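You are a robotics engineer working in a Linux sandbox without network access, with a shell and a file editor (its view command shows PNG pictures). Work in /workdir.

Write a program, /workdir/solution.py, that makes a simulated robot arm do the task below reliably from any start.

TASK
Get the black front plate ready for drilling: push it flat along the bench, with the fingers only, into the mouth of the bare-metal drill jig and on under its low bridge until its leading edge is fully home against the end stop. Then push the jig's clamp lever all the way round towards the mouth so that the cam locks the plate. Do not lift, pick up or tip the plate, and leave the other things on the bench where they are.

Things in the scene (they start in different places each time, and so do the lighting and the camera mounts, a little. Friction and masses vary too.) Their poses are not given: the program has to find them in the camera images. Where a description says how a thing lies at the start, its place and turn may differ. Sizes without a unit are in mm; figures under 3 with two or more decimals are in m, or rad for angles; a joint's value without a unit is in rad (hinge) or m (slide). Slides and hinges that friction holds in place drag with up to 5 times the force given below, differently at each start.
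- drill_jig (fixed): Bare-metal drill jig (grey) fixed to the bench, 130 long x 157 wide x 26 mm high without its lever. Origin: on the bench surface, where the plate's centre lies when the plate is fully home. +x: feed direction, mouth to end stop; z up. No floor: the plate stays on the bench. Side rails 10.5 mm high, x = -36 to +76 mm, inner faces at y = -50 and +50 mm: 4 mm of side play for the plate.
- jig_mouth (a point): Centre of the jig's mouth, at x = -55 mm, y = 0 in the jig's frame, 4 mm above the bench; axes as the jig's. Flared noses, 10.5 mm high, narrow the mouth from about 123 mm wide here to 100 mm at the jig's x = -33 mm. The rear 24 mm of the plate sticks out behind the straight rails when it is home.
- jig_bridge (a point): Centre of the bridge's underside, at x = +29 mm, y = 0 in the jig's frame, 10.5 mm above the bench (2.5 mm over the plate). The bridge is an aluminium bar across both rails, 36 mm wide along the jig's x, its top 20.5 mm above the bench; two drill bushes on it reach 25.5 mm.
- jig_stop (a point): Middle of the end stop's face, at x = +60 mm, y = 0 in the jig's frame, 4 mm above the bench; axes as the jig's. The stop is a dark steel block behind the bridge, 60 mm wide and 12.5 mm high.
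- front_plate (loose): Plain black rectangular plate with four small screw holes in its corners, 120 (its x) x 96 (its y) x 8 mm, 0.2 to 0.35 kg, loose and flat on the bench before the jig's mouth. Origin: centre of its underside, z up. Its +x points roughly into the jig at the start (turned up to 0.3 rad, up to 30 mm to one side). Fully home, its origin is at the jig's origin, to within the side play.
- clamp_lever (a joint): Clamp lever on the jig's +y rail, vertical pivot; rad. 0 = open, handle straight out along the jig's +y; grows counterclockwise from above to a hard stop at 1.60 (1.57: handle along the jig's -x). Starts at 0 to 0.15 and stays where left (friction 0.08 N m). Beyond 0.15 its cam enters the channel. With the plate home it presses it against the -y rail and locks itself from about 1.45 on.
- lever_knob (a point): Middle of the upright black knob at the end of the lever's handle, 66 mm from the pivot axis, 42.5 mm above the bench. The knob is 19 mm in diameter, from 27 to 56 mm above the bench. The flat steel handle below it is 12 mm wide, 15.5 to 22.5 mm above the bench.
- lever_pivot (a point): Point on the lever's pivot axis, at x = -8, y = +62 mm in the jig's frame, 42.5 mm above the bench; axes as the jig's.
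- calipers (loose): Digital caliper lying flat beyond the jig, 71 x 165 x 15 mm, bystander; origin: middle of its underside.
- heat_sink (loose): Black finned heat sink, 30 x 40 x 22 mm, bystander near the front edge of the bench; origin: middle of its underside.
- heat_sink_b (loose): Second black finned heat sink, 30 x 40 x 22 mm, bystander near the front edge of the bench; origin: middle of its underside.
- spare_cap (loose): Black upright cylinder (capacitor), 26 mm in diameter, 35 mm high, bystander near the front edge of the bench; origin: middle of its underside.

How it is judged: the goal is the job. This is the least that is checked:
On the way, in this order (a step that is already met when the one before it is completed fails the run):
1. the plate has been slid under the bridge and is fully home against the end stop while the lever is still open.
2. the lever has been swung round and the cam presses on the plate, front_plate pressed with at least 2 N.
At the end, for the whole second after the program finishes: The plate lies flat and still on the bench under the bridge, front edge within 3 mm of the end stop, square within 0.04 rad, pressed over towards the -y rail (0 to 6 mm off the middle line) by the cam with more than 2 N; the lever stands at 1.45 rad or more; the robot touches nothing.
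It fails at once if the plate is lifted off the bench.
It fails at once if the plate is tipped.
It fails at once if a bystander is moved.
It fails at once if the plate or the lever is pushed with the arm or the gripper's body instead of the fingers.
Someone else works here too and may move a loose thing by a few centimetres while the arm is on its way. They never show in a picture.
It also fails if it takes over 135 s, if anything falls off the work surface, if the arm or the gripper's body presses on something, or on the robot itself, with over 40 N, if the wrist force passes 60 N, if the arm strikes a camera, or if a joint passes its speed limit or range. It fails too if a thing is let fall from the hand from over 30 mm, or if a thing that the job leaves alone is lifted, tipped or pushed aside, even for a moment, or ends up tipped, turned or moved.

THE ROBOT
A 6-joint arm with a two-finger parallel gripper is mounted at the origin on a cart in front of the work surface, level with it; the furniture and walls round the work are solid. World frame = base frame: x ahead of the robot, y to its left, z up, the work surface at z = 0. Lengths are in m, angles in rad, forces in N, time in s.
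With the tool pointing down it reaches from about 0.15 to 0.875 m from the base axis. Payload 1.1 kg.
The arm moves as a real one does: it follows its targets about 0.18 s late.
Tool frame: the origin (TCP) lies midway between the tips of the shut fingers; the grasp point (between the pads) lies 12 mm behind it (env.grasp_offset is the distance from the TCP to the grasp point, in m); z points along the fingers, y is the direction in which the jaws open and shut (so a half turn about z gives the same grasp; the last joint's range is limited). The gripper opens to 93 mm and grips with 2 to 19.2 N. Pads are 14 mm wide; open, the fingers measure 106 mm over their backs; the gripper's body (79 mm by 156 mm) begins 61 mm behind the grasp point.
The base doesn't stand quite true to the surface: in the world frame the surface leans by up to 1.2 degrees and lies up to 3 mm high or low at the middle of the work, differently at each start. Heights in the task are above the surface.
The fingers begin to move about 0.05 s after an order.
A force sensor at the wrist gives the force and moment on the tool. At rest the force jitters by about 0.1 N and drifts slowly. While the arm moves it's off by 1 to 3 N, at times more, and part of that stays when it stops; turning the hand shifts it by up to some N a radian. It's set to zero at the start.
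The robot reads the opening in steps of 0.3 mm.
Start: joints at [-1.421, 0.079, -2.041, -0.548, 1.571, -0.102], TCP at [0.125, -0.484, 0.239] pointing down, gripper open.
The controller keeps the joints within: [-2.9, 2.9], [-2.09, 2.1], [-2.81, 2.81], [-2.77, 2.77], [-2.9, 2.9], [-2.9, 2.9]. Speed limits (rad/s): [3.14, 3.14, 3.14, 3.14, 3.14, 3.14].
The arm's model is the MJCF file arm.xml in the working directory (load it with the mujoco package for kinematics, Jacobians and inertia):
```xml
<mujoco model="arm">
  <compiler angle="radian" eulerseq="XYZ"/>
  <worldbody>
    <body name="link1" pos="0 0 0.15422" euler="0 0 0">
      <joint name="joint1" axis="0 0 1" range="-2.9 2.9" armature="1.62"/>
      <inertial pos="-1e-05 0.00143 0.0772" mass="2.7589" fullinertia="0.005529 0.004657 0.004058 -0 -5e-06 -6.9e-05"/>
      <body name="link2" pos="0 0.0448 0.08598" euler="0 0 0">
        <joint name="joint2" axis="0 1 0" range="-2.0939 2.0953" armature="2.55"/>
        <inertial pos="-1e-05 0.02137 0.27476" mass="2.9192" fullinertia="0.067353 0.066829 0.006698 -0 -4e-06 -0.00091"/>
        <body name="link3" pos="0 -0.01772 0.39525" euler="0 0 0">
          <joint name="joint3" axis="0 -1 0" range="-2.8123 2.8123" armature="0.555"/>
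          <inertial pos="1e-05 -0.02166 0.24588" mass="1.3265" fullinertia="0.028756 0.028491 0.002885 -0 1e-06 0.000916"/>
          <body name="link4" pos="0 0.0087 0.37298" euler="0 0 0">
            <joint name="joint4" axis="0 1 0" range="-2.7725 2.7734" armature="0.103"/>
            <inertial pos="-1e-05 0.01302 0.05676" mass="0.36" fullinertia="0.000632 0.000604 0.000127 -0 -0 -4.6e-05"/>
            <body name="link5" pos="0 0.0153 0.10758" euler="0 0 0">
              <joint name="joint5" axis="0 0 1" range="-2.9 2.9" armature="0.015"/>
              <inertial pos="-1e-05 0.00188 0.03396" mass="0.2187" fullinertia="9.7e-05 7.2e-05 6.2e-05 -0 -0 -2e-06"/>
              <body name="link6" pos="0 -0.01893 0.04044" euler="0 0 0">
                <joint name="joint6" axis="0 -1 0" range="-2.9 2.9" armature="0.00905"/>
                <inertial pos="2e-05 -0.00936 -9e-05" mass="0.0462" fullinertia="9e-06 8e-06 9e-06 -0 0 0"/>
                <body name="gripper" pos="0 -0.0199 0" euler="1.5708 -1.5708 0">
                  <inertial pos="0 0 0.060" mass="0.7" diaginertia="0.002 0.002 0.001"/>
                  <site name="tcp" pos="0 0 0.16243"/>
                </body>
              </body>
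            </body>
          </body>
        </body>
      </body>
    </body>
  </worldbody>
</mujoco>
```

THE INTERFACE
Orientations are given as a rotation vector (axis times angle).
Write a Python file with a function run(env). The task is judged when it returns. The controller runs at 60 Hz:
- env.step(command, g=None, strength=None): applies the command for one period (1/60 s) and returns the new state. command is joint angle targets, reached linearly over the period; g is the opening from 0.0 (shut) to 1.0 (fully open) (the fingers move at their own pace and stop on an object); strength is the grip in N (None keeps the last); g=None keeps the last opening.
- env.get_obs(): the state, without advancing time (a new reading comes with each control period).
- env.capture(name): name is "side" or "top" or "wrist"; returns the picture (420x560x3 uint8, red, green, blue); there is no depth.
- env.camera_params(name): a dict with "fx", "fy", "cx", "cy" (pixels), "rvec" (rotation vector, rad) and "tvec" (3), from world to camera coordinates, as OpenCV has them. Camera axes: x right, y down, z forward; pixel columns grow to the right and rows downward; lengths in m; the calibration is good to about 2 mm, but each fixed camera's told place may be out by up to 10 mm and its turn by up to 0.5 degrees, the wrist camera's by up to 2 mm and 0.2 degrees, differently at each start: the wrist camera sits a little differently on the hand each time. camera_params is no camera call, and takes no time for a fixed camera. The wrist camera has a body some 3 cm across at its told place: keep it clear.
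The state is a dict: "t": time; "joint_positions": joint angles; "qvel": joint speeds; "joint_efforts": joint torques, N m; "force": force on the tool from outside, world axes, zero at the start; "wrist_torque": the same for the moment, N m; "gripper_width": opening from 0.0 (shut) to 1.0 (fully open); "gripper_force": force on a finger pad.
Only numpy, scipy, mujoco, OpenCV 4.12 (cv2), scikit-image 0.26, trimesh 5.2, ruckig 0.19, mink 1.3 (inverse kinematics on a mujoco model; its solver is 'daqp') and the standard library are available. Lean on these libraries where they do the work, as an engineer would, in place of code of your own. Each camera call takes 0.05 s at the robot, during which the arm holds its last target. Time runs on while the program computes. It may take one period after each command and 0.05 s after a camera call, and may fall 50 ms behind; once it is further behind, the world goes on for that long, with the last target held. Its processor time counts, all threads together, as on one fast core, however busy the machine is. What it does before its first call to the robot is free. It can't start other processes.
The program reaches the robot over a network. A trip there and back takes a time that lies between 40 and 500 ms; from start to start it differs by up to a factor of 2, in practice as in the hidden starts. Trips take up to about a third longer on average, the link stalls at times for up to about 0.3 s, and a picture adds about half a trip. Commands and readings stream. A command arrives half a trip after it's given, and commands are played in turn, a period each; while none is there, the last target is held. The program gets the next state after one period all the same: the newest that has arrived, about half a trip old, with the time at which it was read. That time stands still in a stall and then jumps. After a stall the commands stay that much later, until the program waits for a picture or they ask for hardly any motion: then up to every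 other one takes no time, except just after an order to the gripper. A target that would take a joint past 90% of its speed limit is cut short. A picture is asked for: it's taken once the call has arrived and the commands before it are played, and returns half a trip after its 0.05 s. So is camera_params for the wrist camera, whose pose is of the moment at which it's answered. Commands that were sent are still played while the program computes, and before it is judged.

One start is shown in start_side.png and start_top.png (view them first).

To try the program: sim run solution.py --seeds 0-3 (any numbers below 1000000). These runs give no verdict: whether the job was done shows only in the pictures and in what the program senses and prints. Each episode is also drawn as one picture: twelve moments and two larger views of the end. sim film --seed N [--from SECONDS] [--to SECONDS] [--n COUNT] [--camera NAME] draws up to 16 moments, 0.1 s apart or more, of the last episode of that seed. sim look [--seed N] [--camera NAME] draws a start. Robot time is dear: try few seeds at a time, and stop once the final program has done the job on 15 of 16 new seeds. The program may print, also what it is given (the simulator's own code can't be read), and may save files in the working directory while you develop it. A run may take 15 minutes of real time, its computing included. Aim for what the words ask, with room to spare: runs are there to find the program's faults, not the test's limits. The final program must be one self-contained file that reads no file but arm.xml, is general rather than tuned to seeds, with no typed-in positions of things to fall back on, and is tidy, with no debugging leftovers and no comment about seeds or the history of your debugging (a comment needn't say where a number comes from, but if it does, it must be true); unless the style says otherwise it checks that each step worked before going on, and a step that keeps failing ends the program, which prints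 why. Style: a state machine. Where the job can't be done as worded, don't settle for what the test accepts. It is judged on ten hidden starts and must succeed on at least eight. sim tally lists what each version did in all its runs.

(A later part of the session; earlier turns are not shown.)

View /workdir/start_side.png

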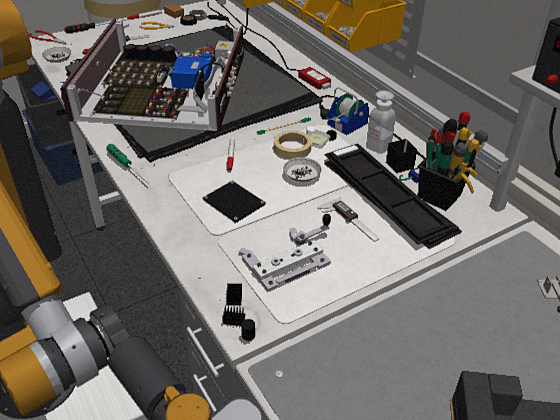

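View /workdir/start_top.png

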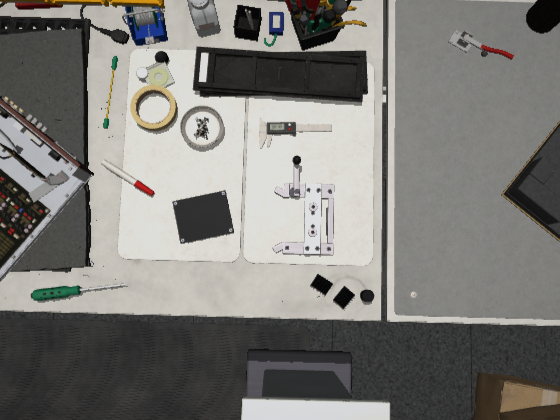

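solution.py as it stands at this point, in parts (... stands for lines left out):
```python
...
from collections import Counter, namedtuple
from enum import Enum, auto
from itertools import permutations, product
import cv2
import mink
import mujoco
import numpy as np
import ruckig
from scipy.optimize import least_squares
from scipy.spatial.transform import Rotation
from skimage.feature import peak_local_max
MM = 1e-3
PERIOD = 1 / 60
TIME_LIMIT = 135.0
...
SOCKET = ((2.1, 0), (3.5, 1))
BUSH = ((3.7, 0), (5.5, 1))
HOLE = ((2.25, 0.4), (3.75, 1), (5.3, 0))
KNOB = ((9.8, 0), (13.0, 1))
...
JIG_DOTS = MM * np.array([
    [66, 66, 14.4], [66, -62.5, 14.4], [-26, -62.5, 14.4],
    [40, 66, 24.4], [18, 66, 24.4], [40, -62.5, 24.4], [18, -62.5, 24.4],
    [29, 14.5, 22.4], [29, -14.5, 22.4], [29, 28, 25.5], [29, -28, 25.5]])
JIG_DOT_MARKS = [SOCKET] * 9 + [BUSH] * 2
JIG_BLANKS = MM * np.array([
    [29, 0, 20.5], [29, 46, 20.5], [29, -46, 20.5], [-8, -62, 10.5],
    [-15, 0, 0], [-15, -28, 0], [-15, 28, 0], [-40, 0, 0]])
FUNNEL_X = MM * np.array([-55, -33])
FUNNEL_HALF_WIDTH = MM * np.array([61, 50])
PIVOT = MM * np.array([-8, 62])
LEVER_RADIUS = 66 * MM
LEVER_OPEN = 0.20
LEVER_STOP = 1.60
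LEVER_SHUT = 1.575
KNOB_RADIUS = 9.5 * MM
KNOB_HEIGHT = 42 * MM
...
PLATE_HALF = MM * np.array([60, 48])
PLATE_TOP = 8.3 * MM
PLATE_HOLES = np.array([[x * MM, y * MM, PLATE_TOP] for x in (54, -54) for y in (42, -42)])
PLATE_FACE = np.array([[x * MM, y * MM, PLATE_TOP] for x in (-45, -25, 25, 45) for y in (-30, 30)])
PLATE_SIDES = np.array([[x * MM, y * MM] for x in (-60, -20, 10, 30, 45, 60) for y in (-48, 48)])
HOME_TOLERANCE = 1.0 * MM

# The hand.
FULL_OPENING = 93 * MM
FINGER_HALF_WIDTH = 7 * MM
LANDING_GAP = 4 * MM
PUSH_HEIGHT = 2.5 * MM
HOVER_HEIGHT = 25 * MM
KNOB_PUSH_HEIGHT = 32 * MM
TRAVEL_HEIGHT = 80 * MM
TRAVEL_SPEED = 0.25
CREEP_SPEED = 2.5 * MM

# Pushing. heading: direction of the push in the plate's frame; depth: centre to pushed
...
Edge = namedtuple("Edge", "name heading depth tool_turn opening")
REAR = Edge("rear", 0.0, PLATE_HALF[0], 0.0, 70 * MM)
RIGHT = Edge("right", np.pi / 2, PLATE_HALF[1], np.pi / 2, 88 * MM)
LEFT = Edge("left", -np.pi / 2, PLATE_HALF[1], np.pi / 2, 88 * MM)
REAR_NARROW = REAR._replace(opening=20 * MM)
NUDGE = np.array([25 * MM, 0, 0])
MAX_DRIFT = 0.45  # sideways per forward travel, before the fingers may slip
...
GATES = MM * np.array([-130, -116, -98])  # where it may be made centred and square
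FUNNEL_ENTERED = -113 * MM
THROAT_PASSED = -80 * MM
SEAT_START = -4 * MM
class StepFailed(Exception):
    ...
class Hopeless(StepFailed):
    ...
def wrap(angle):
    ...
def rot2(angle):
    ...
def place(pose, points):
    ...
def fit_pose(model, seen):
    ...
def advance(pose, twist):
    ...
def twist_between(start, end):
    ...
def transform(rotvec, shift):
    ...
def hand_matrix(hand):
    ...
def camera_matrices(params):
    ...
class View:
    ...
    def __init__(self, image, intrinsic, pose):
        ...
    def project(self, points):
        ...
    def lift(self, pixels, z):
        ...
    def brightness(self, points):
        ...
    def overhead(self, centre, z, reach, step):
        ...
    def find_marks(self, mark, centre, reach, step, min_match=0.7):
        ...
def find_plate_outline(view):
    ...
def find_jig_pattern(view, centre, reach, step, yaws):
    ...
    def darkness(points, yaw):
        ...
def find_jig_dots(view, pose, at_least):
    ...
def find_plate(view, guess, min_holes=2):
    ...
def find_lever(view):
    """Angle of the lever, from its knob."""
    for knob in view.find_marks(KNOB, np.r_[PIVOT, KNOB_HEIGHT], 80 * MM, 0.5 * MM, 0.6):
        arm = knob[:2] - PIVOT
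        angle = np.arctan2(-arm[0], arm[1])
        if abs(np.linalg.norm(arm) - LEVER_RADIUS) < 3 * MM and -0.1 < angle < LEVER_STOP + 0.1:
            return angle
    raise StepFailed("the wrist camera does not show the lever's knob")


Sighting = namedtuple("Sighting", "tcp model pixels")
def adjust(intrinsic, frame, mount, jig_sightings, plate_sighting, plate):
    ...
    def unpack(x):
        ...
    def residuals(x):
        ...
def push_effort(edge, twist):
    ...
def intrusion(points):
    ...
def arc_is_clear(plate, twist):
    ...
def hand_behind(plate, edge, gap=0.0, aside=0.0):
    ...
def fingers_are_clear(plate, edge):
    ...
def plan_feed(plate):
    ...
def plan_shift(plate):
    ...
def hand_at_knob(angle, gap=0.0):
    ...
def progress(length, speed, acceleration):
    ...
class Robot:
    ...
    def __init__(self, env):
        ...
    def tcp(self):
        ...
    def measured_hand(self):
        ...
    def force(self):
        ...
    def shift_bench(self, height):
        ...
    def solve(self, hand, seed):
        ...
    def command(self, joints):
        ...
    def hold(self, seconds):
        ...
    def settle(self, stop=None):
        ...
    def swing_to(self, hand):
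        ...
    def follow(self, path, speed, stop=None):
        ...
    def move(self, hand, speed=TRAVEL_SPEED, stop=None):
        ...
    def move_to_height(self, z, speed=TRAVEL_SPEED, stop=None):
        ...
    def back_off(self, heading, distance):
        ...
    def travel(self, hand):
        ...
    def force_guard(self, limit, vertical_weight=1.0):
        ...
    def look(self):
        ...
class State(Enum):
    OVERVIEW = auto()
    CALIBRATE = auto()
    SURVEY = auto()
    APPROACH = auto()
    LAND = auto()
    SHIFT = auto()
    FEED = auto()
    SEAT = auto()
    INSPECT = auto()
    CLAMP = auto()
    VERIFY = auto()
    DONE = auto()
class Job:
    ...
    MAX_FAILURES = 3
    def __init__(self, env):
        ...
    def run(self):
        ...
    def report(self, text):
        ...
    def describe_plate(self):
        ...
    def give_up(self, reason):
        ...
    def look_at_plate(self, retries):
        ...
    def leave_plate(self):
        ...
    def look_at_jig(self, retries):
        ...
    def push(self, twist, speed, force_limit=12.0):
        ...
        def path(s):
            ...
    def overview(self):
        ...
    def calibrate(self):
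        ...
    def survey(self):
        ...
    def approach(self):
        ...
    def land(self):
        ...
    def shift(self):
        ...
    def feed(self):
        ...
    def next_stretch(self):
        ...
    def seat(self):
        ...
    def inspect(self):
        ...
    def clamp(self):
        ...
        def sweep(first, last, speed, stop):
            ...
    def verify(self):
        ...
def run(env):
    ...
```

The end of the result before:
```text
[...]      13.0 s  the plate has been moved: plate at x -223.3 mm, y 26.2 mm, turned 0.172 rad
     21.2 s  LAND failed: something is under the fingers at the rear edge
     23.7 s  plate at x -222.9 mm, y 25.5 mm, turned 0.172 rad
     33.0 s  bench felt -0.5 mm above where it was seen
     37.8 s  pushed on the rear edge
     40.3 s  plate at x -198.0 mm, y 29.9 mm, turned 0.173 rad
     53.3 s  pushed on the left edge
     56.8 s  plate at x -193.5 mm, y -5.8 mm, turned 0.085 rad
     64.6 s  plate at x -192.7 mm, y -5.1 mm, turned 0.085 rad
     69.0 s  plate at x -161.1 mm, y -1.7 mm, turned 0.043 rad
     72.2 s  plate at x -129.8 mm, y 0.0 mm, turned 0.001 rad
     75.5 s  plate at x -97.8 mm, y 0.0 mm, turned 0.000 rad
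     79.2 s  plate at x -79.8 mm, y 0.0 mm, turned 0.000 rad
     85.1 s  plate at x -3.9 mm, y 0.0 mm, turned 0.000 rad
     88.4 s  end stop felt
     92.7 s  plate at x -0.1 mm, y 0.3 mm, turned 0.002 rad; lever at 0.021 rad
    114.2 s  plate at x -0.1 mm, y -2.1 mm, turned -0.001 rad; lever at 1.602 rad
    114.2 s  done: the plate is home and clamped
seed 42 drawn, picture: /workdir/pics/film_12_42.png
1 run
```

```bash
cd /workdir; cat > t6.py <<'E'
from solution import *
import pickle
L,s=pickle.load(open('dat/p1.pkl','rb'))
vt=View(s[0][1],*camera_matrices(s[0][2])); vs=View(s[1][1],*camera_matrices(s[1][2]))
c=vt.lift(np.array([[195,115]]),.01)[0]; print(c)
o=cv2.resize(s[1][1][...,::-1],None,fx=8,fy=8,interpolation=cv2.INTER_CUBIC)
u=vs.project(c)*8
for z in (0,.01,.02,.03): cv2.circle(o,tuple((vs.project(np.r_[c[:2],z])*8+[420,0]).astype(int)),4,(0,0,255),-1)
x,y=u.astype(int); cv2.imwrite('m.png',o[y-450:y+350,x-800:x+500])
E
python t6.py
```

View /workdir/m.png

View /workdir/pics/film_11_9.png

```text
[0.73091863 0.28202241 0.01      ]
```

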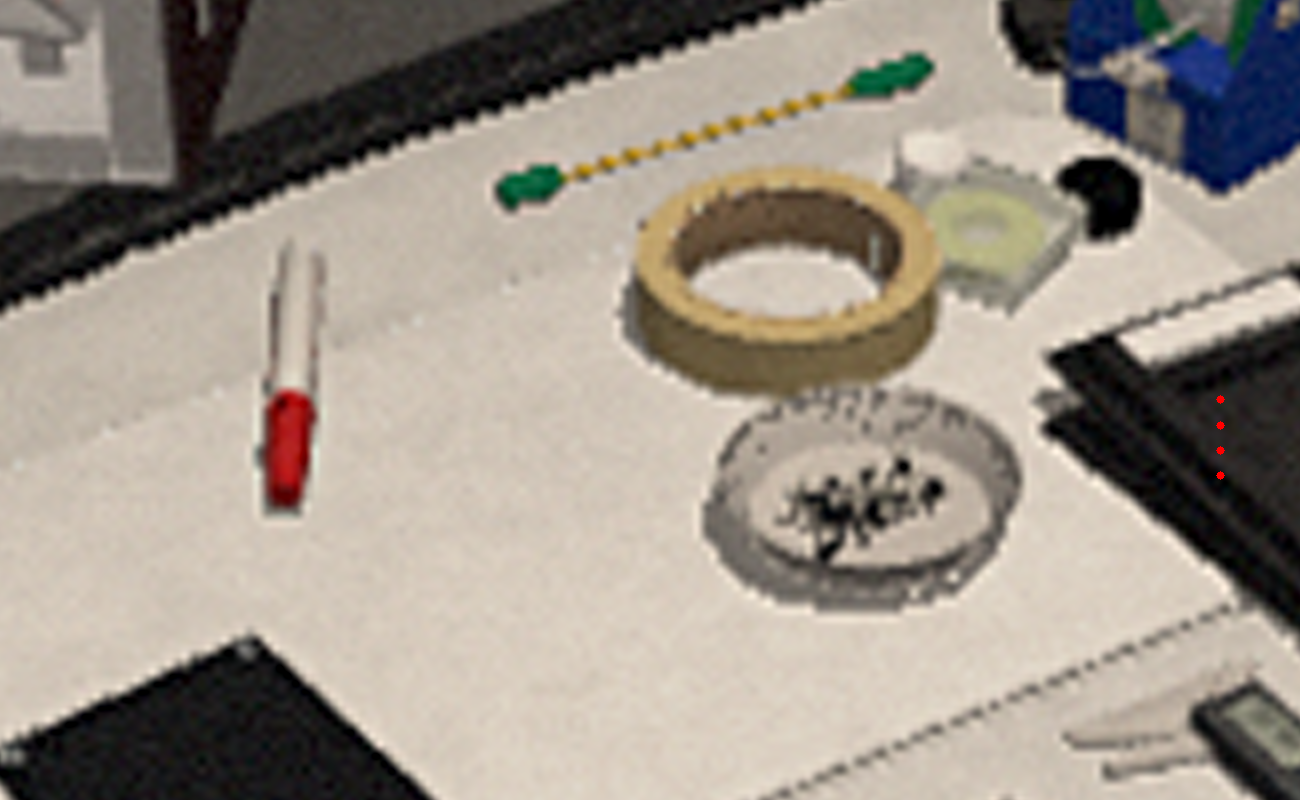

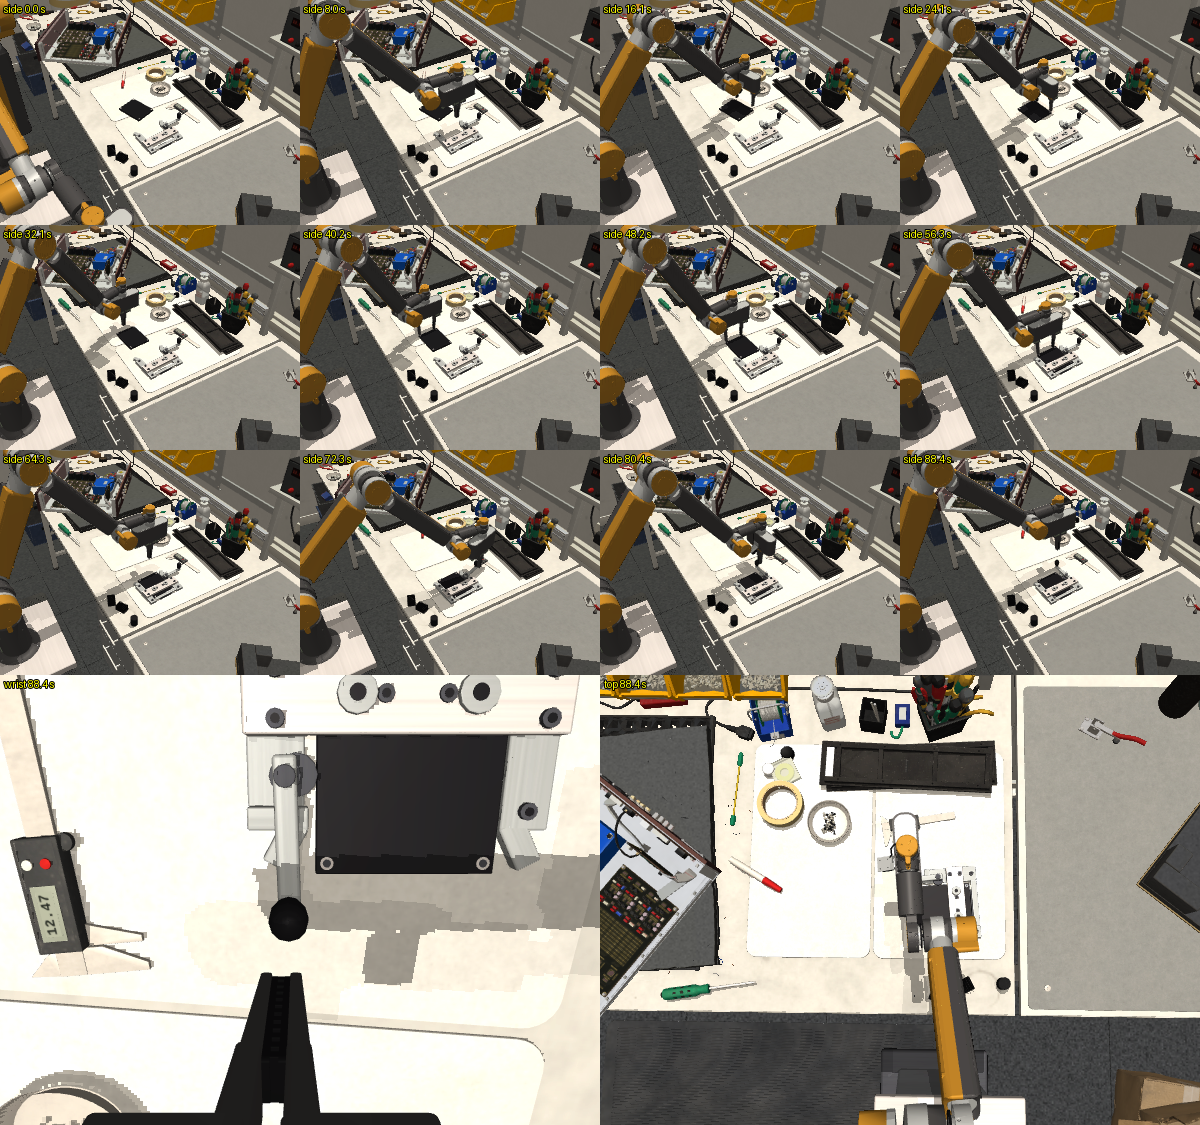

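```bash
cd /workdir; sed -i 's/^HOVER_HEIGHT = 25/HOVER_HEIGHT = 33/; s/80 \* MM, 0.5 \* MM, 0.6):/80 * MM, 0.5 * MM, 0.5):/' solution.py; sed -n '/^def progress/,$p' solution.py; awk 'length>112' solution.py; sim run solution.py --seeds 1001-1004
```

```text
def progress(length, speed, acceleration):
    """Share of a smooth rest-to-rest move that is done after each control period."""
    length = max(length, 1e-5)
    request, trajectory = ruckig.InputParameter(1), ruckig.Trajectory(1)
    request.target_position = [length]
    request.max_velocity = [speed]
    request.max_acceleration = [acceleration]
    request.max_jerk = [8 * acceleration]
    ruckig.Ruckig(1).calculate(request, trajectory)
    times = np.arange(PERIOD, trajectory.duration, PERIOD)
    return [trajectory.at_time(t)[0][0] / length for t in times] + [1.0]


class Robot:
    """Moves the hand and takes wrist pictures in the jig's frame."""

    def __init__(self, env):
        self.env = env
        self.arm = mink.Configuration(mujoco.MjModel.from_xml_path("arm.xml"))
        self.task = mink.FrameTask("tcp", "site", position_cost=1.0, orientation_cost=0.3)
        self.limits = [mink.ConfigurationLimit(self.arm.model)]
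        self.intrinsic, camera = camera_matrices(env.camera_params("wrist"))
        self.state = env.get_obs()
        self.joints = np.array(self.state["joint_positions"])
        self.mount = np.linalg.inv(self.tcp()) @ camera
        self.frame = np.eye(4)
        self.hand = None
        self.opening = 0.0

    def tcp(self):
        """Measured pose of the tool in the world."""
        self.arm.update(np.array(self.state["joint_positions"]))
        return self.arm.get_transform_frame_to_world("tcp", "site").as_matrix()

    def measured_hand(self):
        pose = np.linalg.inv(self.frame) @ self.tcp()
        return np.r_[pose[:3, 3], np.arctan2(pose[1, 0], pose[0, 0])]

    def force(self):
        return self.frame[:3, :3].T @ self.state["force"]

    def shift_bench(self, height):
        """Raise the frame to a felt bench. The camera's mount is out by as much."""
        self.frame = self.frame @ transform([0, 0, 0], [0, 0, height])
        self.mount = transform([0, 0, 0], [0, 0, -height]) @ self.mount
        self.hand = self.hand - [0, 0, height, 0]

    def solve(self, hand, seed):
        self.arm.update(seed)
        self.task.set_target(mink.SE3.from_matrix(self.frame @ hand_matrix(hand)))
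        for _ in range(50):
            step = mink.solve_ik(self.arm, [self.task], 1.0, "daqp", damping=1e-6, limits=self.limits)
            self.arm.integrate_inplace(step, 0.3 / max(np.abs(step).max(), 0.3))
            if np.abs(self.task.compute_error(self.arm)).max() < 1e-5:
                return self.arm.q.copy()
        raise StepFailed("the hand cannot reach its target")

    def command(self, joints):
        self.joints = joints
        self.state = self.env.step(joints, self.opening / FULL_OPENING)

    def hold(self, seconds):
        for _ in range(round(seconds / PERIOD)):
            self.command(self.joints)

    def settle(self, stop=None):
        """Wait for the readings to show the arm at its target. Return True if stop() came first."""
        for _ in range(round(1.2 / PERIOD)):
            self.command(self.joints)
            if stop is not None and stop():
                return True
            if np.abs(self.state["joint_positions"] - self.joints).max() < 0.001:
                break
        return False

    def swing_to(self, hand):
        """A long move, straight in joint space."""
        x, y = (self.frame @ hand_matrix(hand))[:2, 3]
        start = self.joints
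        end = self.solve(hand, np.r_[np.arctan2(y, x), start[1:5], 0.0])
        for s in progress(np.abs(end - start).max(), 1.0, 2.0):
            self.command(start + s * (end - start))
        self.hand = np.array(hand, float)

    def follow(self, path, speed, stop=None):
        """Move along path(0..1). Return True if stop() ended the move.

        The targets run well ahead of the readings, so on a stop they are taken back to
        where the hand was seen, which also takes the load off.
        """
        change = path(1.0) - path(0.0)
        points = np.array([path(s)[:3] for s in np.linspace(0, 1, 9)])
        length = max(np.linalg.norm(np.diff(points, axis=0), axis=1).sum(),
                     abs(change[3]) * min(speed / 0.6, 0.2))
        stopped = False
        for s in progress(length, speed, 0.8 if stop is None else 0.15):
            self.command(self.solve(path(s), self.joints))
            self.hand = path(s)
            stopped = stop is not None and stop()
            if stopped:
                break
        if stop is not None and (stopped or self.settle(stop)):
            self.move(self.measured_hand())
            return True
        return False

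    def move(self, hand, speed=TRAVEL_SPEED, stop=None):
        start, end = self.hand, np.array(hand, float)
        return self.follow(lambda s: start + s * (end - start), speed, stop)

    def move_to_height(self, z, speed=TRAVEL_SPEED, stop=None):
        return self.move(np.r_[self.hand[:2], z, self.hand[3]], speed, stop)

    def back_off(self, heading, distance):
        """Draw back from a thing pushed along heading, so as not to drag it when rising."""
        self.settle()
        self.move(np.r_[self.measured_hand()[:2] - rot2(heading) @ [distance, 0], self.hand[2:]], 30 * MM)
        self.hold(0.3)

    def travel(self, hand):
        """Go to a pose over the top of everything, and arrive with the fingers shut."""
        if self.hand[2] < TRAVEL_HEIGHT:
            self.move_to_height(TRAVEL_HEIGHT)
        self.opening = 0.0
        self.move(np.r_[hand[:2], max(hand[2], TRAVEL_HEIGHT), hand[3]])
        self.move(hand)

    def force_guard(self, limit, vertical_weight=1.0):
        """A stop condition: the force has changed by more than the limit from now."""
        start = self.force()
        return lambda: np.linalg.norm((self.force() - start) * [1, 1, vertical_weight]) > limit

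    def look(self):
        self.hold(0.4)
        image = self.env.capture("wrist")
        self.state = self.env.get_obs()
        return View(image, self.intrinsic, np.linalg.inv(self.frame) @ self.tcp() @ self.mount)


# ----------------------------------------------------------------------- state machine

class State(Enum):
    OVERVIEW = auto()
    CALIBRATE = auto()
    SURVEY = auto()
    APPROACH = auto()
    LAND = auto()
    SHIFT = auto()
    FEED = auto()
    SEAT = auto()
    INSPECT = auto()
    CLAMP = auto()
    VERIFY = auto()
    DONE = auto()


class Job:
    """One method for each state; it returns the next state or raises StepFailed."""

    MAX_FAILURES = 3

    def __init__(self, env):
        self.env = env
        self.robot = Robot(env)
        self.plate = None
        self.lever = None
        self.edge = None
        self.twist = None
        self.bench_touched = False
        self.landing_blocked = False
        self.failures = Counter()

    def run(self):
        # state: (what to do, where to go on if it fails, seconds that it may take)
        table = {
            State.OVERVIEW: (self.overview, State.OVERVIEW, 6),
            State.CALIBRATE: (self.calibrate, State.CALIBRATE, 10),
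            State.SURVEY: (self.survey, State.SURVEY, 5),
            State.APPROACH: (self.approach, State.SURVEY, 5),
            State.LAND: (self.land, State.SURVEY, 10),
            State.SHIFT: (self.shift, State.SURVEY, 10),
            State.FEED: (self.feed, State.SURVEY, 8),
            State.SEAT: (self.seat, State.FEED, 8),
            State.INSPECT: (self.inspect, State.SURVEY, 5),
            State.CLAMP: (self.clamp, State.INSPECT, 21),
            State.VERIFY: (self.verify, State.INSPECT, 5),
        }
        state = State.OVERVIEW
        while state is not State.DONE:
            action, fallback, seconds = table[state]
            if self.robot.state["t"] + seconds > TIME_LIMIT:
                return self.give_up(f"no time is left for {state.name}")
            try:
                state = action()
            except Hopeless as failure:
                return self.give_up(failure)
            except StepFailed as failure:
                self.report(f"{state.name} failed: {failure}")
                self.failures[state] += 1
                if self.failures[state] >= self.MAX_FAILURES:
                    return self.give_up(f"{state.name} keeps failing: {failure}")
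                state = fallback
        self.report("done: the plate is home and clamped")

    def report(self, text):
        print(f"{self.robot.state['t']:5.1f} s  {text}")

    def describe_plate(self):
        x, y, yaw = self.plate
        return f"plate at x {x / MM:.1f} mm, y {y / MM:.1f} mm, turned {yaw:.3f} rad"

    def give_up(self, reason):
        self.report(f"giving up: {reason}")
        if self.robot.hand is not None:
            self.robot.move_to_height(max(self.robot.hand[2], TRAVEL_HEIGHT))

    def look_at_plate(self, retries):
        """Look down on the whole plate, from higher up after each failure."""
        x, y, _ = self.plate
        self.robot.travel([x - 25 * MM, y, (125 + 50 * retries) * MM, 0.0])
        return self.robot.look()

    def leave_plate(self):
        heading = self.robot.hand[3] - self.edge.tool_turn + self.edge.heading
        self.robot.back_off(heading, LANDING_GAP)

    def look_at_jig(self, retries):
        """Find the plate and the lever, measured from the jig's dots in the same picture."""
        self.robot.travel(np.r_[MM * np.array([-75, 60, 115 + 25 * retries]), 0.0])
        view = self.robot.look()
        model, seen = find_jig_dots(view, np.zeros(3), at_least=2)
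        view.eye += np.median(model - seen, axis=0)
        self.plate, self.lever = find_plate(view, self.plate)[0], find_lever(view)
        self.report(f"{self.describe_plate()}; lever at {self.lever:.3f} rad")

    def push(self, twist, speed, force_limit=12.0):
        """Push the plate along an arc. Return True if it met with resistance.

        Fingers that rub on the plate's edge press it down a little, which is no obstacle,
        so vertical force counts for less.
        """
        robot, edge, plate = self.robot, self.edge, self.plate
        stop = robot.force_guard(force_limit, vertical_weight=0.4)
        aside = (rot2(-plate[2] - edge.heading) @ (robot.hand[:2] - plate[:2]))[1]
        lead_in = robot.hand - hand_behind(plate, edge, aside=aside)
        if np.linalg.norm(lead_in[:2]) > 2 * MM:
            if robot.move(robot.hand - lead_in, 15 * MM, stop):
                return True
            lead_in = np.zeros(4)

        def path(s):
            return hand_behind(advance(plate, twist * s), edge, aside=aside) + lead_in * max(1 - 4 * s, 0)

        self.plate = advance(plate, twist)
        return robot.follow(path, speed, stop)

    def overview(self):
        """Find the plate and the jig roughly with the top camera, and go there."""
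        view = View(self.env.capture("top"), *camera_matrices(self.env.camera_params("top")))
        plate = find_plate_outline(view)
        turns = np.arange(-0.7, 0.7, 0.03)
        jig = find_jig_pattern(view, plate[:2], 0.3, 2 * MM, plate[2] + np.r_[turns, turns + np.pi])
        self.plate = np.r_[rot2(-jig[2]) @ (plate[:2] - jig[:2]), wrap(2 * (plate[2] - jig[2])) / 2]
        self.robot.frame = transform([0, 0, jig[2]], [jig[0], jig[1], 0])
        self.robot.swing_to([20 * MM, 0.0, 240 * MM, np.pi / 2])
        return State.CALIBRATE

    def calibrate(self):
        """Fix the jig's frame and the camera's mount from three wrist pictures."""
        robot, retries = self.robot, self.failures[State.CALIBRATE]
        sightings = []
        for x, y, z, yaw in ((20, -10, 130, np.pi / 2), (-5, 0, 90, 0.0)):
            robot.travel([x * MM, y * MM, (z + 30 * retries) * MM, yaw])
            view = robot.look()
            jig = find_jig_pattern(view, np.zeros(2), 45 * MM, MM, np.arange(-0.12, 0.12, 0.01))
            model, seen = find_jig_dots(view, jig, at_least=7)
            sightings.append(Sighting(robot.tcp(), model, view.project(seen)))
        plate, model, pixels = find_plate(self.look_at_plate(retries), self.plate, min_holes=3)
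        robot.frame, robot.mount, self.plate = adjust(
            robot.intrinsic, robot.frame, robot.mount, sightings, Sighting(robot.tcp(), model, pixels), plate)
        robot.hand = robot.measured_hand()
        self.report(f"jig found; {self.describe_plate()}")
        return State.APPROACH

    def survey(self):
        """Find the plate afresh."""
        self.plate = find_plate(self.look_at_plate(self.failures[State.SURVEY]), self.plate)[0]
        self.report(self.describe_plate())
        return State.APPROACH

    def approach(self):
        """Choose the next push, hover over its start and see that the plate is still there."""
        if self.landing_blocked and arc_is_clear(self.plate, NUDGE):
            self.edge, self.twist = REAR_NARROW, NUDGE
        elif self.plate[0] > FUNNEL_ENTERED or plan_feed(self.plate)[0] < 0.85:
            self.edge = REAR
        else:
            self.edge, self.twist = plan_shift(self.plate)
        hand = hand_behind(self.plate, self.edge, LANDING_GAP)
        self.robot.travel(np.r_[hand[:2], HOVER_HEIGHT, hand[3]])
        expected, self.plate = self.plate, find_plate(self.robot.look(), self.plate)[0]
        if np.abs(place(self.plate, PLATE_SIDES) - place(expected, PLATE_SIDES)).max() > 3 * MM:
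            self.report(f"the plate has been moved: {self.describe_plate()}")
            return State.APPROACH
        return State.LAND

    def land(self):
        """Lower the spread fingers beside the plate; the first time, feel for the bench."""
        robot = self.robot
        hand = hand_behind(self.plate, self.edge, LANDING_GAP)
        robot.opening = self.edge.opening
        robot.move(np.r_[hand[:2], HOVER_HEIGHT, hand[3]])
        height = PUSH_HEIGHT if self.bench_touched else 3.5 * MM
        self.landing_blocked = robot.move_to_height(height, 6 * MM, robot.force_guard(4.0))
        if self.landing_blocked:
            raise StepFailed(f"something is under the fingers at the {self.edge.name} edge")
        if not self.bench_touched:
            if not robot.move_to_height(-5 * MM, CREEP_SPEED, robot.force_guard(2.0)):
                raise StepFailed("the bench is not where it was seen")
            self.report(f"bench felt {robot.hand[2] / MM:.1f} mm above where it was seen")
            robot.shift_bench(robot.hand[2])
            self.bench_touched = True
            robot.move(hand, 30 * MM)
        return State.FEED if self.edge is REAR else State.SHIFT

    def shift(self):
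        """Make one planned push that brings the plate to a better start."""
        self.robot.settle()
        blocked = self.push(self.twist, 15 * MM)
        self.leave_plate()
        if blocked:
            raise StepFailed("the plate met something on its way")
        self.report(f"pushed on the {self.edge.name} edge")
        return State.SURVEY

    def feed(self):
        """Look at the plate and push it one stretch further towards the stop."""
        try:
            self.plate = find_plate(self.robot.look(), self.plate)[0]
            self.report(self.describe_plate())
            miss = self.robot.hand - hand_behind(self.plate, REAR)
            if np.linalg.norm(miss[:2]) > 10 * MM or abs(miss[3]) > 0.15:
                raise StepFailed("the plate is no longer in front of the fingers")
            if self.plate[0] > SEAT_START - 3 * MM:
                return State.SEAT
            if self.push(*self.next_stretch()):
                raise StepFailed("the plate is caught")
        except StepFailed:
            self.leave_plate()
            raise
        return State.FEED

    def next_stretch(self):
        """(twist, speed): steer up to the rails, enter them slowly, then run along them."""
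        x = self.plate[0]
        if x > THROAT_PASSED - 3 * MM:
            return twist_between(self.plate, np.array([SEAT_START, 0, 0])), 18 * MM
        effort, twist = plan_feed(self.plate)
        if x < GATES[-1] - 5 * MM and effort < 1.4:
            return twist / np.ceil(twist[0] / (40 * MM)), 20 * MM
        if x > FUNNEL_ENTERED:
            return twist_between(self.plate, np.array([THROAT_PASSED, 0, 0])), 8 * MM
        raise StepFailed("the plate cannot be steered into the mouth from here")

    def seat(self):
        """Creep on until the end stop is felt."""
        felt = self.push(np.array([6 * MM - self.plate[0], 0, 0]), CREEP_SPEED, force_limit=5.0)
        short = hand_behind(np.zeros(3), REAR)[0] - self.robot.hand[0]
        if felt and short > HOME_TOLERANCE:
            raise StepFailed(f"the plate stuck {short / MM:.1f} mm before the end stop")
        self.report("end stop felt" if felt else "end stop not felt; the picture must tell")
        self.leave_plate()
        return State.INSPECT

    def inspect(self):
        """See that the plate is home, and where the lever stands."""
        self.look_at_jig(self.failures[State.INSPECT])
        if self.plate[0] < -HOME_TOLERANCE:
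            if self.lever > LEVER_OPEN:
                raise Hopeless("the plate is not home, and the cam is in its way")
            raise StepFailed("the plate is not home")
        return State.CLAMP

    def clamp(self):
        """Push the knob round with the shut fingers until the lever meets its stop."""
        robot = self.robot
        start, slow = self.lever - 6 * MM / LEVER_RADIUS, LEVER_STOP - 0.2
        hand = hand_at_knob(start)
        robot.travel(np.r_[hand[:2], 65 * MM, hand[3]])
        robot.settle()
        if robot.move(hand, 15 * MM, robot.force_guard(4.0)):
            raise StepFailed("something is under the fingers beside the knob")

        def sweep(first, last, speed, stop):
            return robot.follow(lambda s: hand_at_knob(first + s * (last - first)), speed, stop)

        stop = robot.force_guard(25.0)
        if start > slow or not sweep(start, slow, 18 * MM, stop):
            overtravel = 0.05 + 0.02 * self.failures[State.VERIFY]
            sweep(max(start, slow), LEVER_STOP + overtravel, 5 * MM, stop)
        robot.back_off(robot.hand[3] + np.pi, 6 * MM)
        return State.VERIFY

    def verify(self):
        """See that the lever is shut and the plate home, square and against the far rail."""
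        self.look_at_jig(self.failures[State.VERIFY])
        x, y, yaw = self.plate
        if self.lever < LEVER_SHUT:
            raise StepFailed("the lever is not fully round")
        if x < -2 * HOME_TOLERANCE or y > -MM or abs(yaw) > 0.02:
            raise Hopeless("the plate is not seated against the stop and the rail")
        return State.DONE


def run(env):
    Job(env).run()
seed 1001: ran (81.73 s, 0.16 s of it while the program computed)
  peaks (forces smoothed over 0.04 s; joint_speed as a share of its limit): {'wrist_N': 17.18, 'joint_speed': 0.41}
  printed:
     10.6 s  jig found; plate at x -224.1 mm, y -18.4 mm, turned -0.239 rad
     21.4 s  bench felt -0.3 mm above where it was seen
     22.9 s  plate at x -223.3 mm, y -18.6 mm, turned -0.239 rad
     27.6 s  plate at x -190.7 mm, y -16.6 mm, turned -0.178 rad
     31.4 s  plate at x -158.8 mm, y -12.9 mm, turned -0.118 rad
     35.0 s  plate at x -127.6 mm, y -7.3 mm, turned -0.058 rad
     38.6 s  plate at x -97.4 mm, y 0.0 mm, turned 0.001 rad
     42.9 s  plate at x -79.4 mm, y 0.2 mm, turned 0.001 rad
     49.6 s  plate at x -3.9 mm, y 0.2 mm, turned 0.002 rad
     53.6 s  end stop felt
     58.0 s  plate at x -0.1 mm, y 1.0 mm, turned 0.005 rad; lever at 0.025 rad
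     80.2 s  plate at x -0.0 mm, y -2.1 mm, turned 0.001 rad; lever at 1.603 rad
     80.2 s  done: the plate is home and clamped
seed 1002: ran (71.38 s, 0.21 s of it while the program computed)
  peaks (forces smoothed over 0.04 s; joint_speed as a share of its limit): {'wrist_N': 20.04, 'joint_speed': 0.41}
  printed:
      9.1 s  jig found; plate at x -206.1 mm, y 1.5 mm, turned -0.228 rad
     19.8 s  bench felt -1.9 mm above where it was seen
     20.9 s  plate at x -205.8 mm, y 1.9 mm, turned -0.227 rad
     25.2 s  plate at x -167.5 mm, y -1.6 mm, turned -0.114 rad
     28.8 s  plate at x -129.5 mm, y -0.0 mm, turned -0.000 rad
     31.9 s  plate at x -97.5 mm, y 0.0 mm, turned -0.000 rad
     35.7 s  plate at x -79.5 mm, y -0.0 mm, turned -0.000 rad
     41.5 s  plate at x -3.6 mm, y 0.0 mm, turned 0.000 rad
     45.0 s  end stop felt
     49.1 s  plate at x -0.0 mm, y 0.2 mm, turned 0.002 rad; lever at 0.126 rad
     69.9 s  plate at x -0.0 mm, y -2.0 mm, turned 0.001 rad; lever at 1.604 rad
     69.9 s  done: the plate is home and clamped
seed 1003: ran (69.93 s, 0.17 s of it while the program computed)
  peaks (forces smoothed over 0.04 s; joint_speed as a share of its limit): {'wrist_N': 12.95, 'joint_speed': 0.41}
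  printed:
      9.2 s  jig found; plate at x -177.2 mm, y 11.8 mm, turned 0.059 rad
     19.4 s  bench felt -0.2 mm above where it was seen
     20.5 s  plate at x -176.6 mm, y 12.1 mm, turned 0.059 rad
     24.6 s  plate at x -146.0 mm, y 6.6 mm, turned 0.032 rad
     27.6 s  plate at x -115.8 mm, y 0.2 mm, turned 0.002 rad
     30.1 s  plate at x -97.8 mm, y 0.1 mm, turned 0.002 rad
     34.0 s  plate at x -79.8 mm, y 0.1 mm, turned 0.002 rad
     39.8 s  plate at x -3.6 mm, y 0.1 mm, turned 0.002 rad
     43.0 s  end stop felt
     47.2 s  plate at x -0.1 mm, y 0.5 mm, turned 0.004 rad; lever at 0.147 rad
     68.4 s  plate at x -0.1 mm, y -2.0 mm, turned -0.000 rad; lever at 1.601 rad
     68.4 s  done: the plate is home and clamped
seed 1004: ran (76.98 s, 0.11 s of it while the program computed)
  peaks (forces smoothed over 0.04 s; joint_speed as a share of its limit): {'wrist_N': 19.33, 'joint_speed': 0.41}
  printed:
     10.4 s  jig found; plate at x -198.8 mm, y -17.1 mm, turned -0.212 rad
     21.9 s  bench felt -2.0 mm above where it was seen
     23.2 s  plate at x -198.1 mm, y -17.0 mm, turned -0.213 rad
     28.2 s  plate at x -163.9 mm, y -13.7 mm, turned -0.142 rad
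     31.8 s  plate at x -130.3 mm, y -8.0 mm, turned -0.071 rad
     35.4 s  plate at x -97.7 mm, y -0.0 mm, turned 0.000 rad
     39.5 s  plate at x -79.7 mm, y 0.1 mm, turned 0.001 rad
     45.8 s  plate at x -3.9 mm, y 0.1 mm, turned 0.001 rad
     49.5 s  end stop felt
     53.9 s  plate at x -0.1 mm, y 0.3 mm, turned 0.004 rad; lever at 0.142 rad
     75.5 s  plate at x -0.0 mm, y -2.1 mm, turned -0.001 rad; lever at 1.601 rad
     75.5 s  done: the plate is home and clamped
seed 1001 drawn, picture: /workdir/pics/film_16_1001.png
seed 1002 drawn, picture: /workdir/pics/film_16_1002.png
seed 1003 drawn, picture: /workdir/pics/film_16_1003.png
seed 1004 drawn, picture: /workdir/pics/film_16_1004.png
4 run
```

```bash
cd /workdir; for r in 1005-1008 1009-1012 1013-1016; do sim run solution.py --seeds $r | tee -a final.log | grep -Ev 'turned -?[0-9.]+ rad$|printed|drawn' ; done; grep -E 'jig found|moved' final.log
```

```text
seed 1005: ran (71.44 s, 0.2 s of it while the program computed)
  peaks (forces smoothed over 0.04 s; joint_speed as a share of its limit): {'wrist_N': 21.35, 'joint_speed': 0.41}
     21.0 s  bench felt -1.3 mm above where it was seen
     44.2 s  end stop felt
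     48.5 s  plate at x -0.1 mm, y 0.3 mm, turned 0.001 rad; lever at 0.106 rad
     69.9 s  plate at x -0.0 mm, y -2.0 mm, turned 0.000 rad; lever at 1.602 rad
     69.9 s  done: the plate is home and clamped
seed 1006: ran (75.79 s, 0.21 s of it while the program computed)
  peaks (forces smoothed over 0.04 s; joint_speed as a share of its limit): {'wrist_N': 13.45, 'joint_speed': 0.41}
     21.0 s  bench felt 1.2 mm above where it was seen
     47.5 s  end stop felt
     51.9 s  plate at x -0.1 mm, y -0.3 mm, turned 0.000 rad; lever at 0.102 rad
     74.2 s  plate at x -0.1 mm, y -2.1 mm, turned 0.000 rad; lever at 1.601 rad
     74.2 s  done: the plate is home and clamped
seed 1007: ran (74.83 s, 0.2 s of it while the program computed)
  peaks (forces smoothed over 0.04 s; joint_speed as a share of its limit): {'wrist_N': 21.81, 'joint_speed': 0.41}
     20.6 s  bench felt -0.0 mm above where it was seen
     47.1 s  end stop felt
     51.5 s  plate at x -0.0 mm, y 0.0 mm, turned 0.001 rad; lever at 0.053 rad
     73.3 s  plate at x -0.0 mm, y -2.0 mm, turned 0.001 rad; lever at 1.603 rad
     73.3 s  done: the plate is home and clamped
seed 1008: ran (74.09 s, 0.16 s of it while the program computed)
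  peaks (forces smoothed over 0.04 s; joint_speed as a share of its limit): {'wrist_N': 22.05, 'joint_speed': 0.41}
     21.0 s  bench felt -1.9 mm above where it was seen
     46.2 s  end stop felt
     50.7 s  plate at x -0.0 mm, y 0.4 mm, turned 0.004 rad; lever at 0.042 rad
     72.5 s  plate at x -0.0 mm, y -2.0 mm, turned 0.001 rad; lever at 1.603 rad
     72.5 s  done: the plate is home and clamped
4 run
seed 1009: ran (73.61 s, 0.2 s of it while the program computed)
  peaks (forces smoothed over 0.04 s; joint_speed as a share of its limit): {'wrist_N': 13.24, 'joint_speed': 0.41}
     20.4 s  bench felt 0.2 mm above where it was seen
     45.6 s  end stop felt
     49.8 s  plate at x -0.1 mm, y 0.3 mm, turned 0.003 rad; lever at 0.005 rad
     72.1 s  plate at x -0.1 mm, y -2.1 mm, turned 0.000 rad; lever at 1.603 rad
     72.1 s  done: the plate is home and clamped
seed 1010: ran (70.86 s, 0.16 s of it while the program computed)
  peaks (forces smoothed over 0.04 s; joint_speed as a share of its limit): {'wrist_N': 12.61, 'joint_speed': 0.41}
     19.3 s  bench felt 1.0 mm above where it was seen
     43.1 s  end stop felt
     47.3 s  plate at x -0.1 mm, y 0.2 mm, turned 0.000 rad; lever at 0.013 rad
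     69.4 s  plate at x -0.0 mm, y -2.0 mm, turned -0.001 rad; lever at 1.601 rad
     69.4 s  done: the plate is home and clamped
seed 1011: ran (76.77 s, 0.21 s of it while the program computed)
  peaks (forces smoothed over 0.04 s; joint_speed as a share of its limit): {'wrist_N': 13.11, 'joint_speed': 0.41}
     20.5 s  bench felt -0.5 mm above where it was seen
     49.1 s  end stop felt
     53.5 s  plate at x -0.1 mm, y -0.0 mm, turned 0.003 rad; lever at 0.153 rad
     75.2 s  plate at x -0.1 mm, y -2.1 mm, turned 0.003 rad; lever at 1.606 rad
     75.2 s  done: the plate is home and clamped
seed 1012: ran (77.02 s, 0.16 s of it while the program computed)
  peaks (forces smoothed over 0.04 s; joint_speed as a share of its limit): {'wrist_N': 13.88, 'joint_speed': 0.41}
     21.4 s  bench felt -0.8 mm above where it was seen
     49.0 s  end stop felt
     53.4 s  plate at x -0.2 mm, y 0.4 mm, turned 0.007 rad; lever at 0.147 rad
     75.5 s  plate at x 0.0 mm, y -1.9 mm, turned -0.001 rad; lever at 1.601 rad
     75.5 s  done: the plate is home and clamped
4 run
seed 1013: ran (77.19 s, 0.21 s of it while the program computed)
  peaks (forces smoothed over 0.04 s; joint_speed as a share of its limit): {'wrist_N': 15.47, 'joint_speed': 0.41}
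     21.6 s  bench felt -0.9 mm above where it was seen
     49.0 s  end stop felt
     53.5 s  plate at x -0.1 mm, y -0.1 mm, turned 0.001 rad; lever at 0.114 rad
     75.6 s  plate at x -0.1 mm, y -2.0 mm, turned -0.000 rad; lever at 1.601 rad
     75.6 s  done: the plate is home and clamped
seed 1014: ran (76.24 s, 0.2 s of it while the program computed)
  peaks (forces smoothed over 0.04 s; joint_speed as a share of its limit): {'wrist_N': 20.71, 'joint_speed': 0.41}
     20.6 s  bench felt -0.9 mm above where it was seen
     49.1 s  end stop felt
     53.4 s  plate at x -0.1 mm, y 0.6 mm, turned 0.001 rad; lever at 0.089 rad
     74.7 s  plate at x 0.0 mm, y -2.1 mm, turned -0.002 rad; lever at 1.600 rad
     74.7 s  done: the plate is home and clamped
seed 1015: ran (78.98 s, 0.15 s of it while the program computed)
  peaks (forces smoothed over 0.04 s; joint_speed as a share of its limit): {'wrist_N': 23.24, 'joint_speed': 0.41}
     20.8 s  bench felt -0.5 mm above where it was seen
     51.2 s  end stop felt
     55.6 s  plate at x -0.1 mm, y -0.4 mm, turned -0.000 rad; lever at 0.047 rad
     77.4 s  plate at x -0.1 mm, y -2.1 mm, turned -0.000 rad; lever at 1.600 rad
     77.4 s  done: the plate is home and clamped
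seed 1016: ran (71.43 s, 0.2 s of it while the program computed)
  peaks (forces smoothed over 0.04 s; joint_speed as a share of its limit): {'wrist_N': 21.69, 'joint_speed': 0.41}
     20.2 s  bench felt -1.6 mm above where it was seen
     44.8 s  end stop felt
     49.0 s  plate at x -0.2 mm, y 0.0 mm, turned -0.004 rad; lever at 0.106 rad
     69.9 s  plate at x -0.0 mm, y -2.0 mm, turned -0.001 rad; lever at 1.599 rad
     69.9 s  done: the plate is home and clamped
4 run
     10.0 s  jig found; plate at x -171.7 mm, y 25.6 mm, turned -0.002 rad
     10.5 s  jig found; plate at x -174.1 mm, y -10.7 mm, turned -0.085 rad
     10.1 s  jig found; plate at x -189.0 mm, y 20.7 mm, turned -0.181 rad
      9.7 s  jig found; plate at x -161.2 mm, y 18.8 mm, turned -0.286 rad
     10.0 s  jig found; plate at x -172.2 mm, y 5.1 mm, turned -0.000 rad
      9.5 s  jig found; plate at x -170.5 mm, y 12.5 mm, turned 0.039 rad
      9.8 s  jig found; plate at x -222.7 mm, y -7.4 mm, turned 0.292 rad
     10.3 s  jig found; plate at x -195.6 mm, y 8.5 mm, turned -0.220 rad
     10.4 s  jig found; plate at x -180.2 mm, y -16.0 mm, turned 0.043 rad
      9.8 s  jig found; plate at x -194.1 mm, y -16.3 mm, turned 0.089 rad
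     10.2 s  jig found; plate at x -227.9 mm, y -21.7 mm, turned 0.116 rad
      9.5 s  jig found; plate at x -200.8 mm, y -2.9 mm, turned 0.047 rad
```

```bash
cd /workdir; for s in $(seq 1001 1016); do f=$(sim look --seed $s --camera top | awk '{print $2}'); mv $f looks/$s.png; done; python - <<'E'
import cv2,glob,numpy as np
o=[]
for s in range(1001,1017):
    f=cv2.imread(glob.glob(f'pics/film_*_{s}.png')[0]); e=cv2.resize(f[675:,600:],(560,420),interpolation=cv2.INTER_AREA); a=cv2.resize(cv2.imread(f'looks/{s}.png'),(560,420))
    g=lambda x:cv2.cvtColor(x,cv2.COLOR_BGR2GRAY)
    d=np.dstack([g(e),g(e),g(a)])[70:330,130:410]
    o.append(np.hstack([d,cv2.resize(f[675:1025,100:560],(200,260))]))
cv2.imwrite('m.png',np.vstack([np.hstack(o[i:i+4]) for i in range(0,16,4)]))
E
sim tally
```

View /workdir/m.png

```text
version 1, p0.py: 1 runs, on seeds 1; peak wrist force 0 N, highest fall 0 mm, largest shift of a thing to be left alone 0 mm
version 2, p1.py: 1 runs, on seeds 1; peak wrist force 39 N, highest fall 0 mm, largest shift of a thing to be left alone 0 mm
version 3, p2.py: 1 runs, on seeds 8; peak wrist force 1 N, highest fall 0 mm, largest shift of a thing to be left alone 0 mm
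version 4, dev.py: 1 runs, on seeds 2; peak wrist force 24 N, highest fall 0 mm, largest shift of a thing to be left alone 0 mm
version 5, dev.py: 3 runs, on seeds 13,35,38; peak wrist force 23 N, highest fall 0 mm, largest shift of a thing to be left alone 0 mm
version 6, dev.py: 4 runs, on seeds 9,11,25,46; peak wrist force 20 N, highest fall 0 mm, largest shift of a thing to be left alone 0 mm
version 7, dev.py: 1 runs, on seeds 42; peak wrist force 31 N, highest fall 0 mm, largest shift of a thing to be left alone 0 mm
version 8, solution.py as it stands: 16 runs, on seeds 1001-1016; peak wrist force 23 N, highest fall 0 mm, largest shift of a thing to be left alone 0 mm
```

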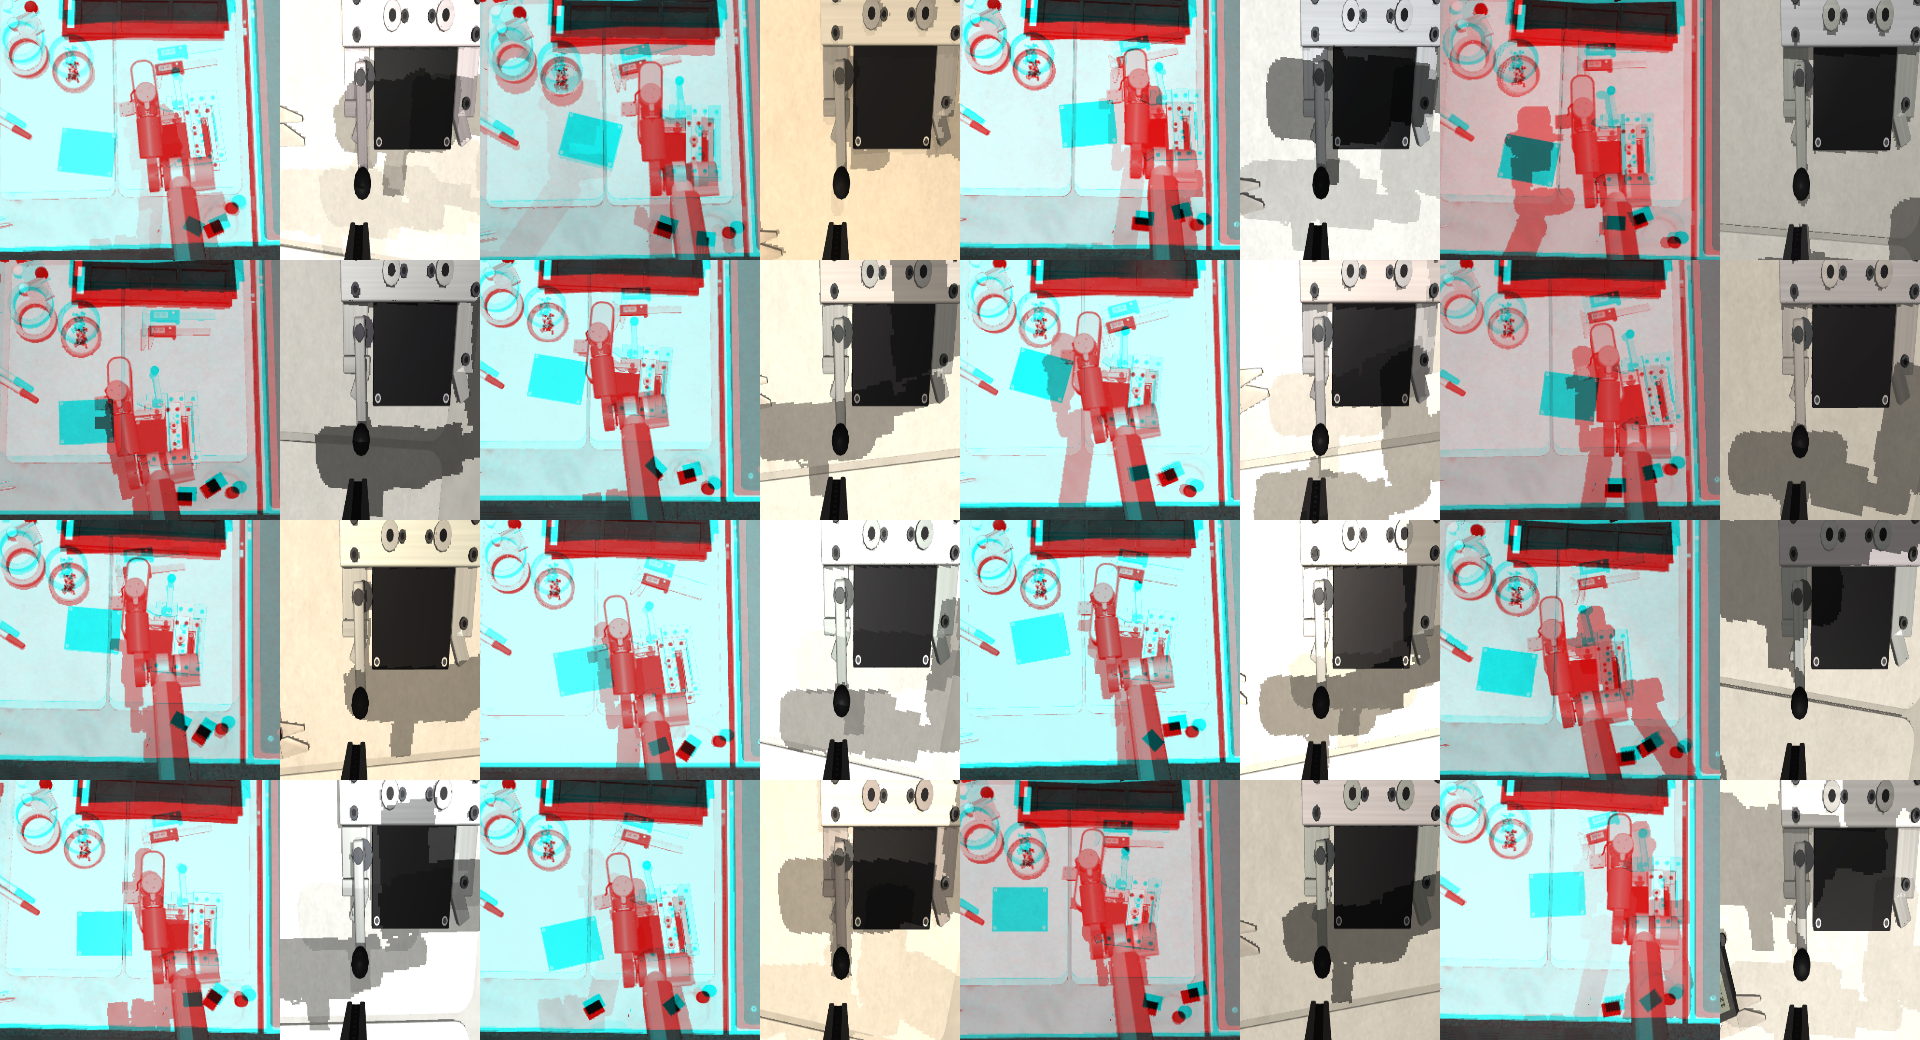

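```bash
cd /workdir; rm -rf p?.py t?.py cal*.py vis.py an.py dev.py tail.py o?.txt m.png m2.png dat looks final.log __pycache__; ls
```

```text
arm.xml
pics
solution.py
start_side.png
start_top.png
```

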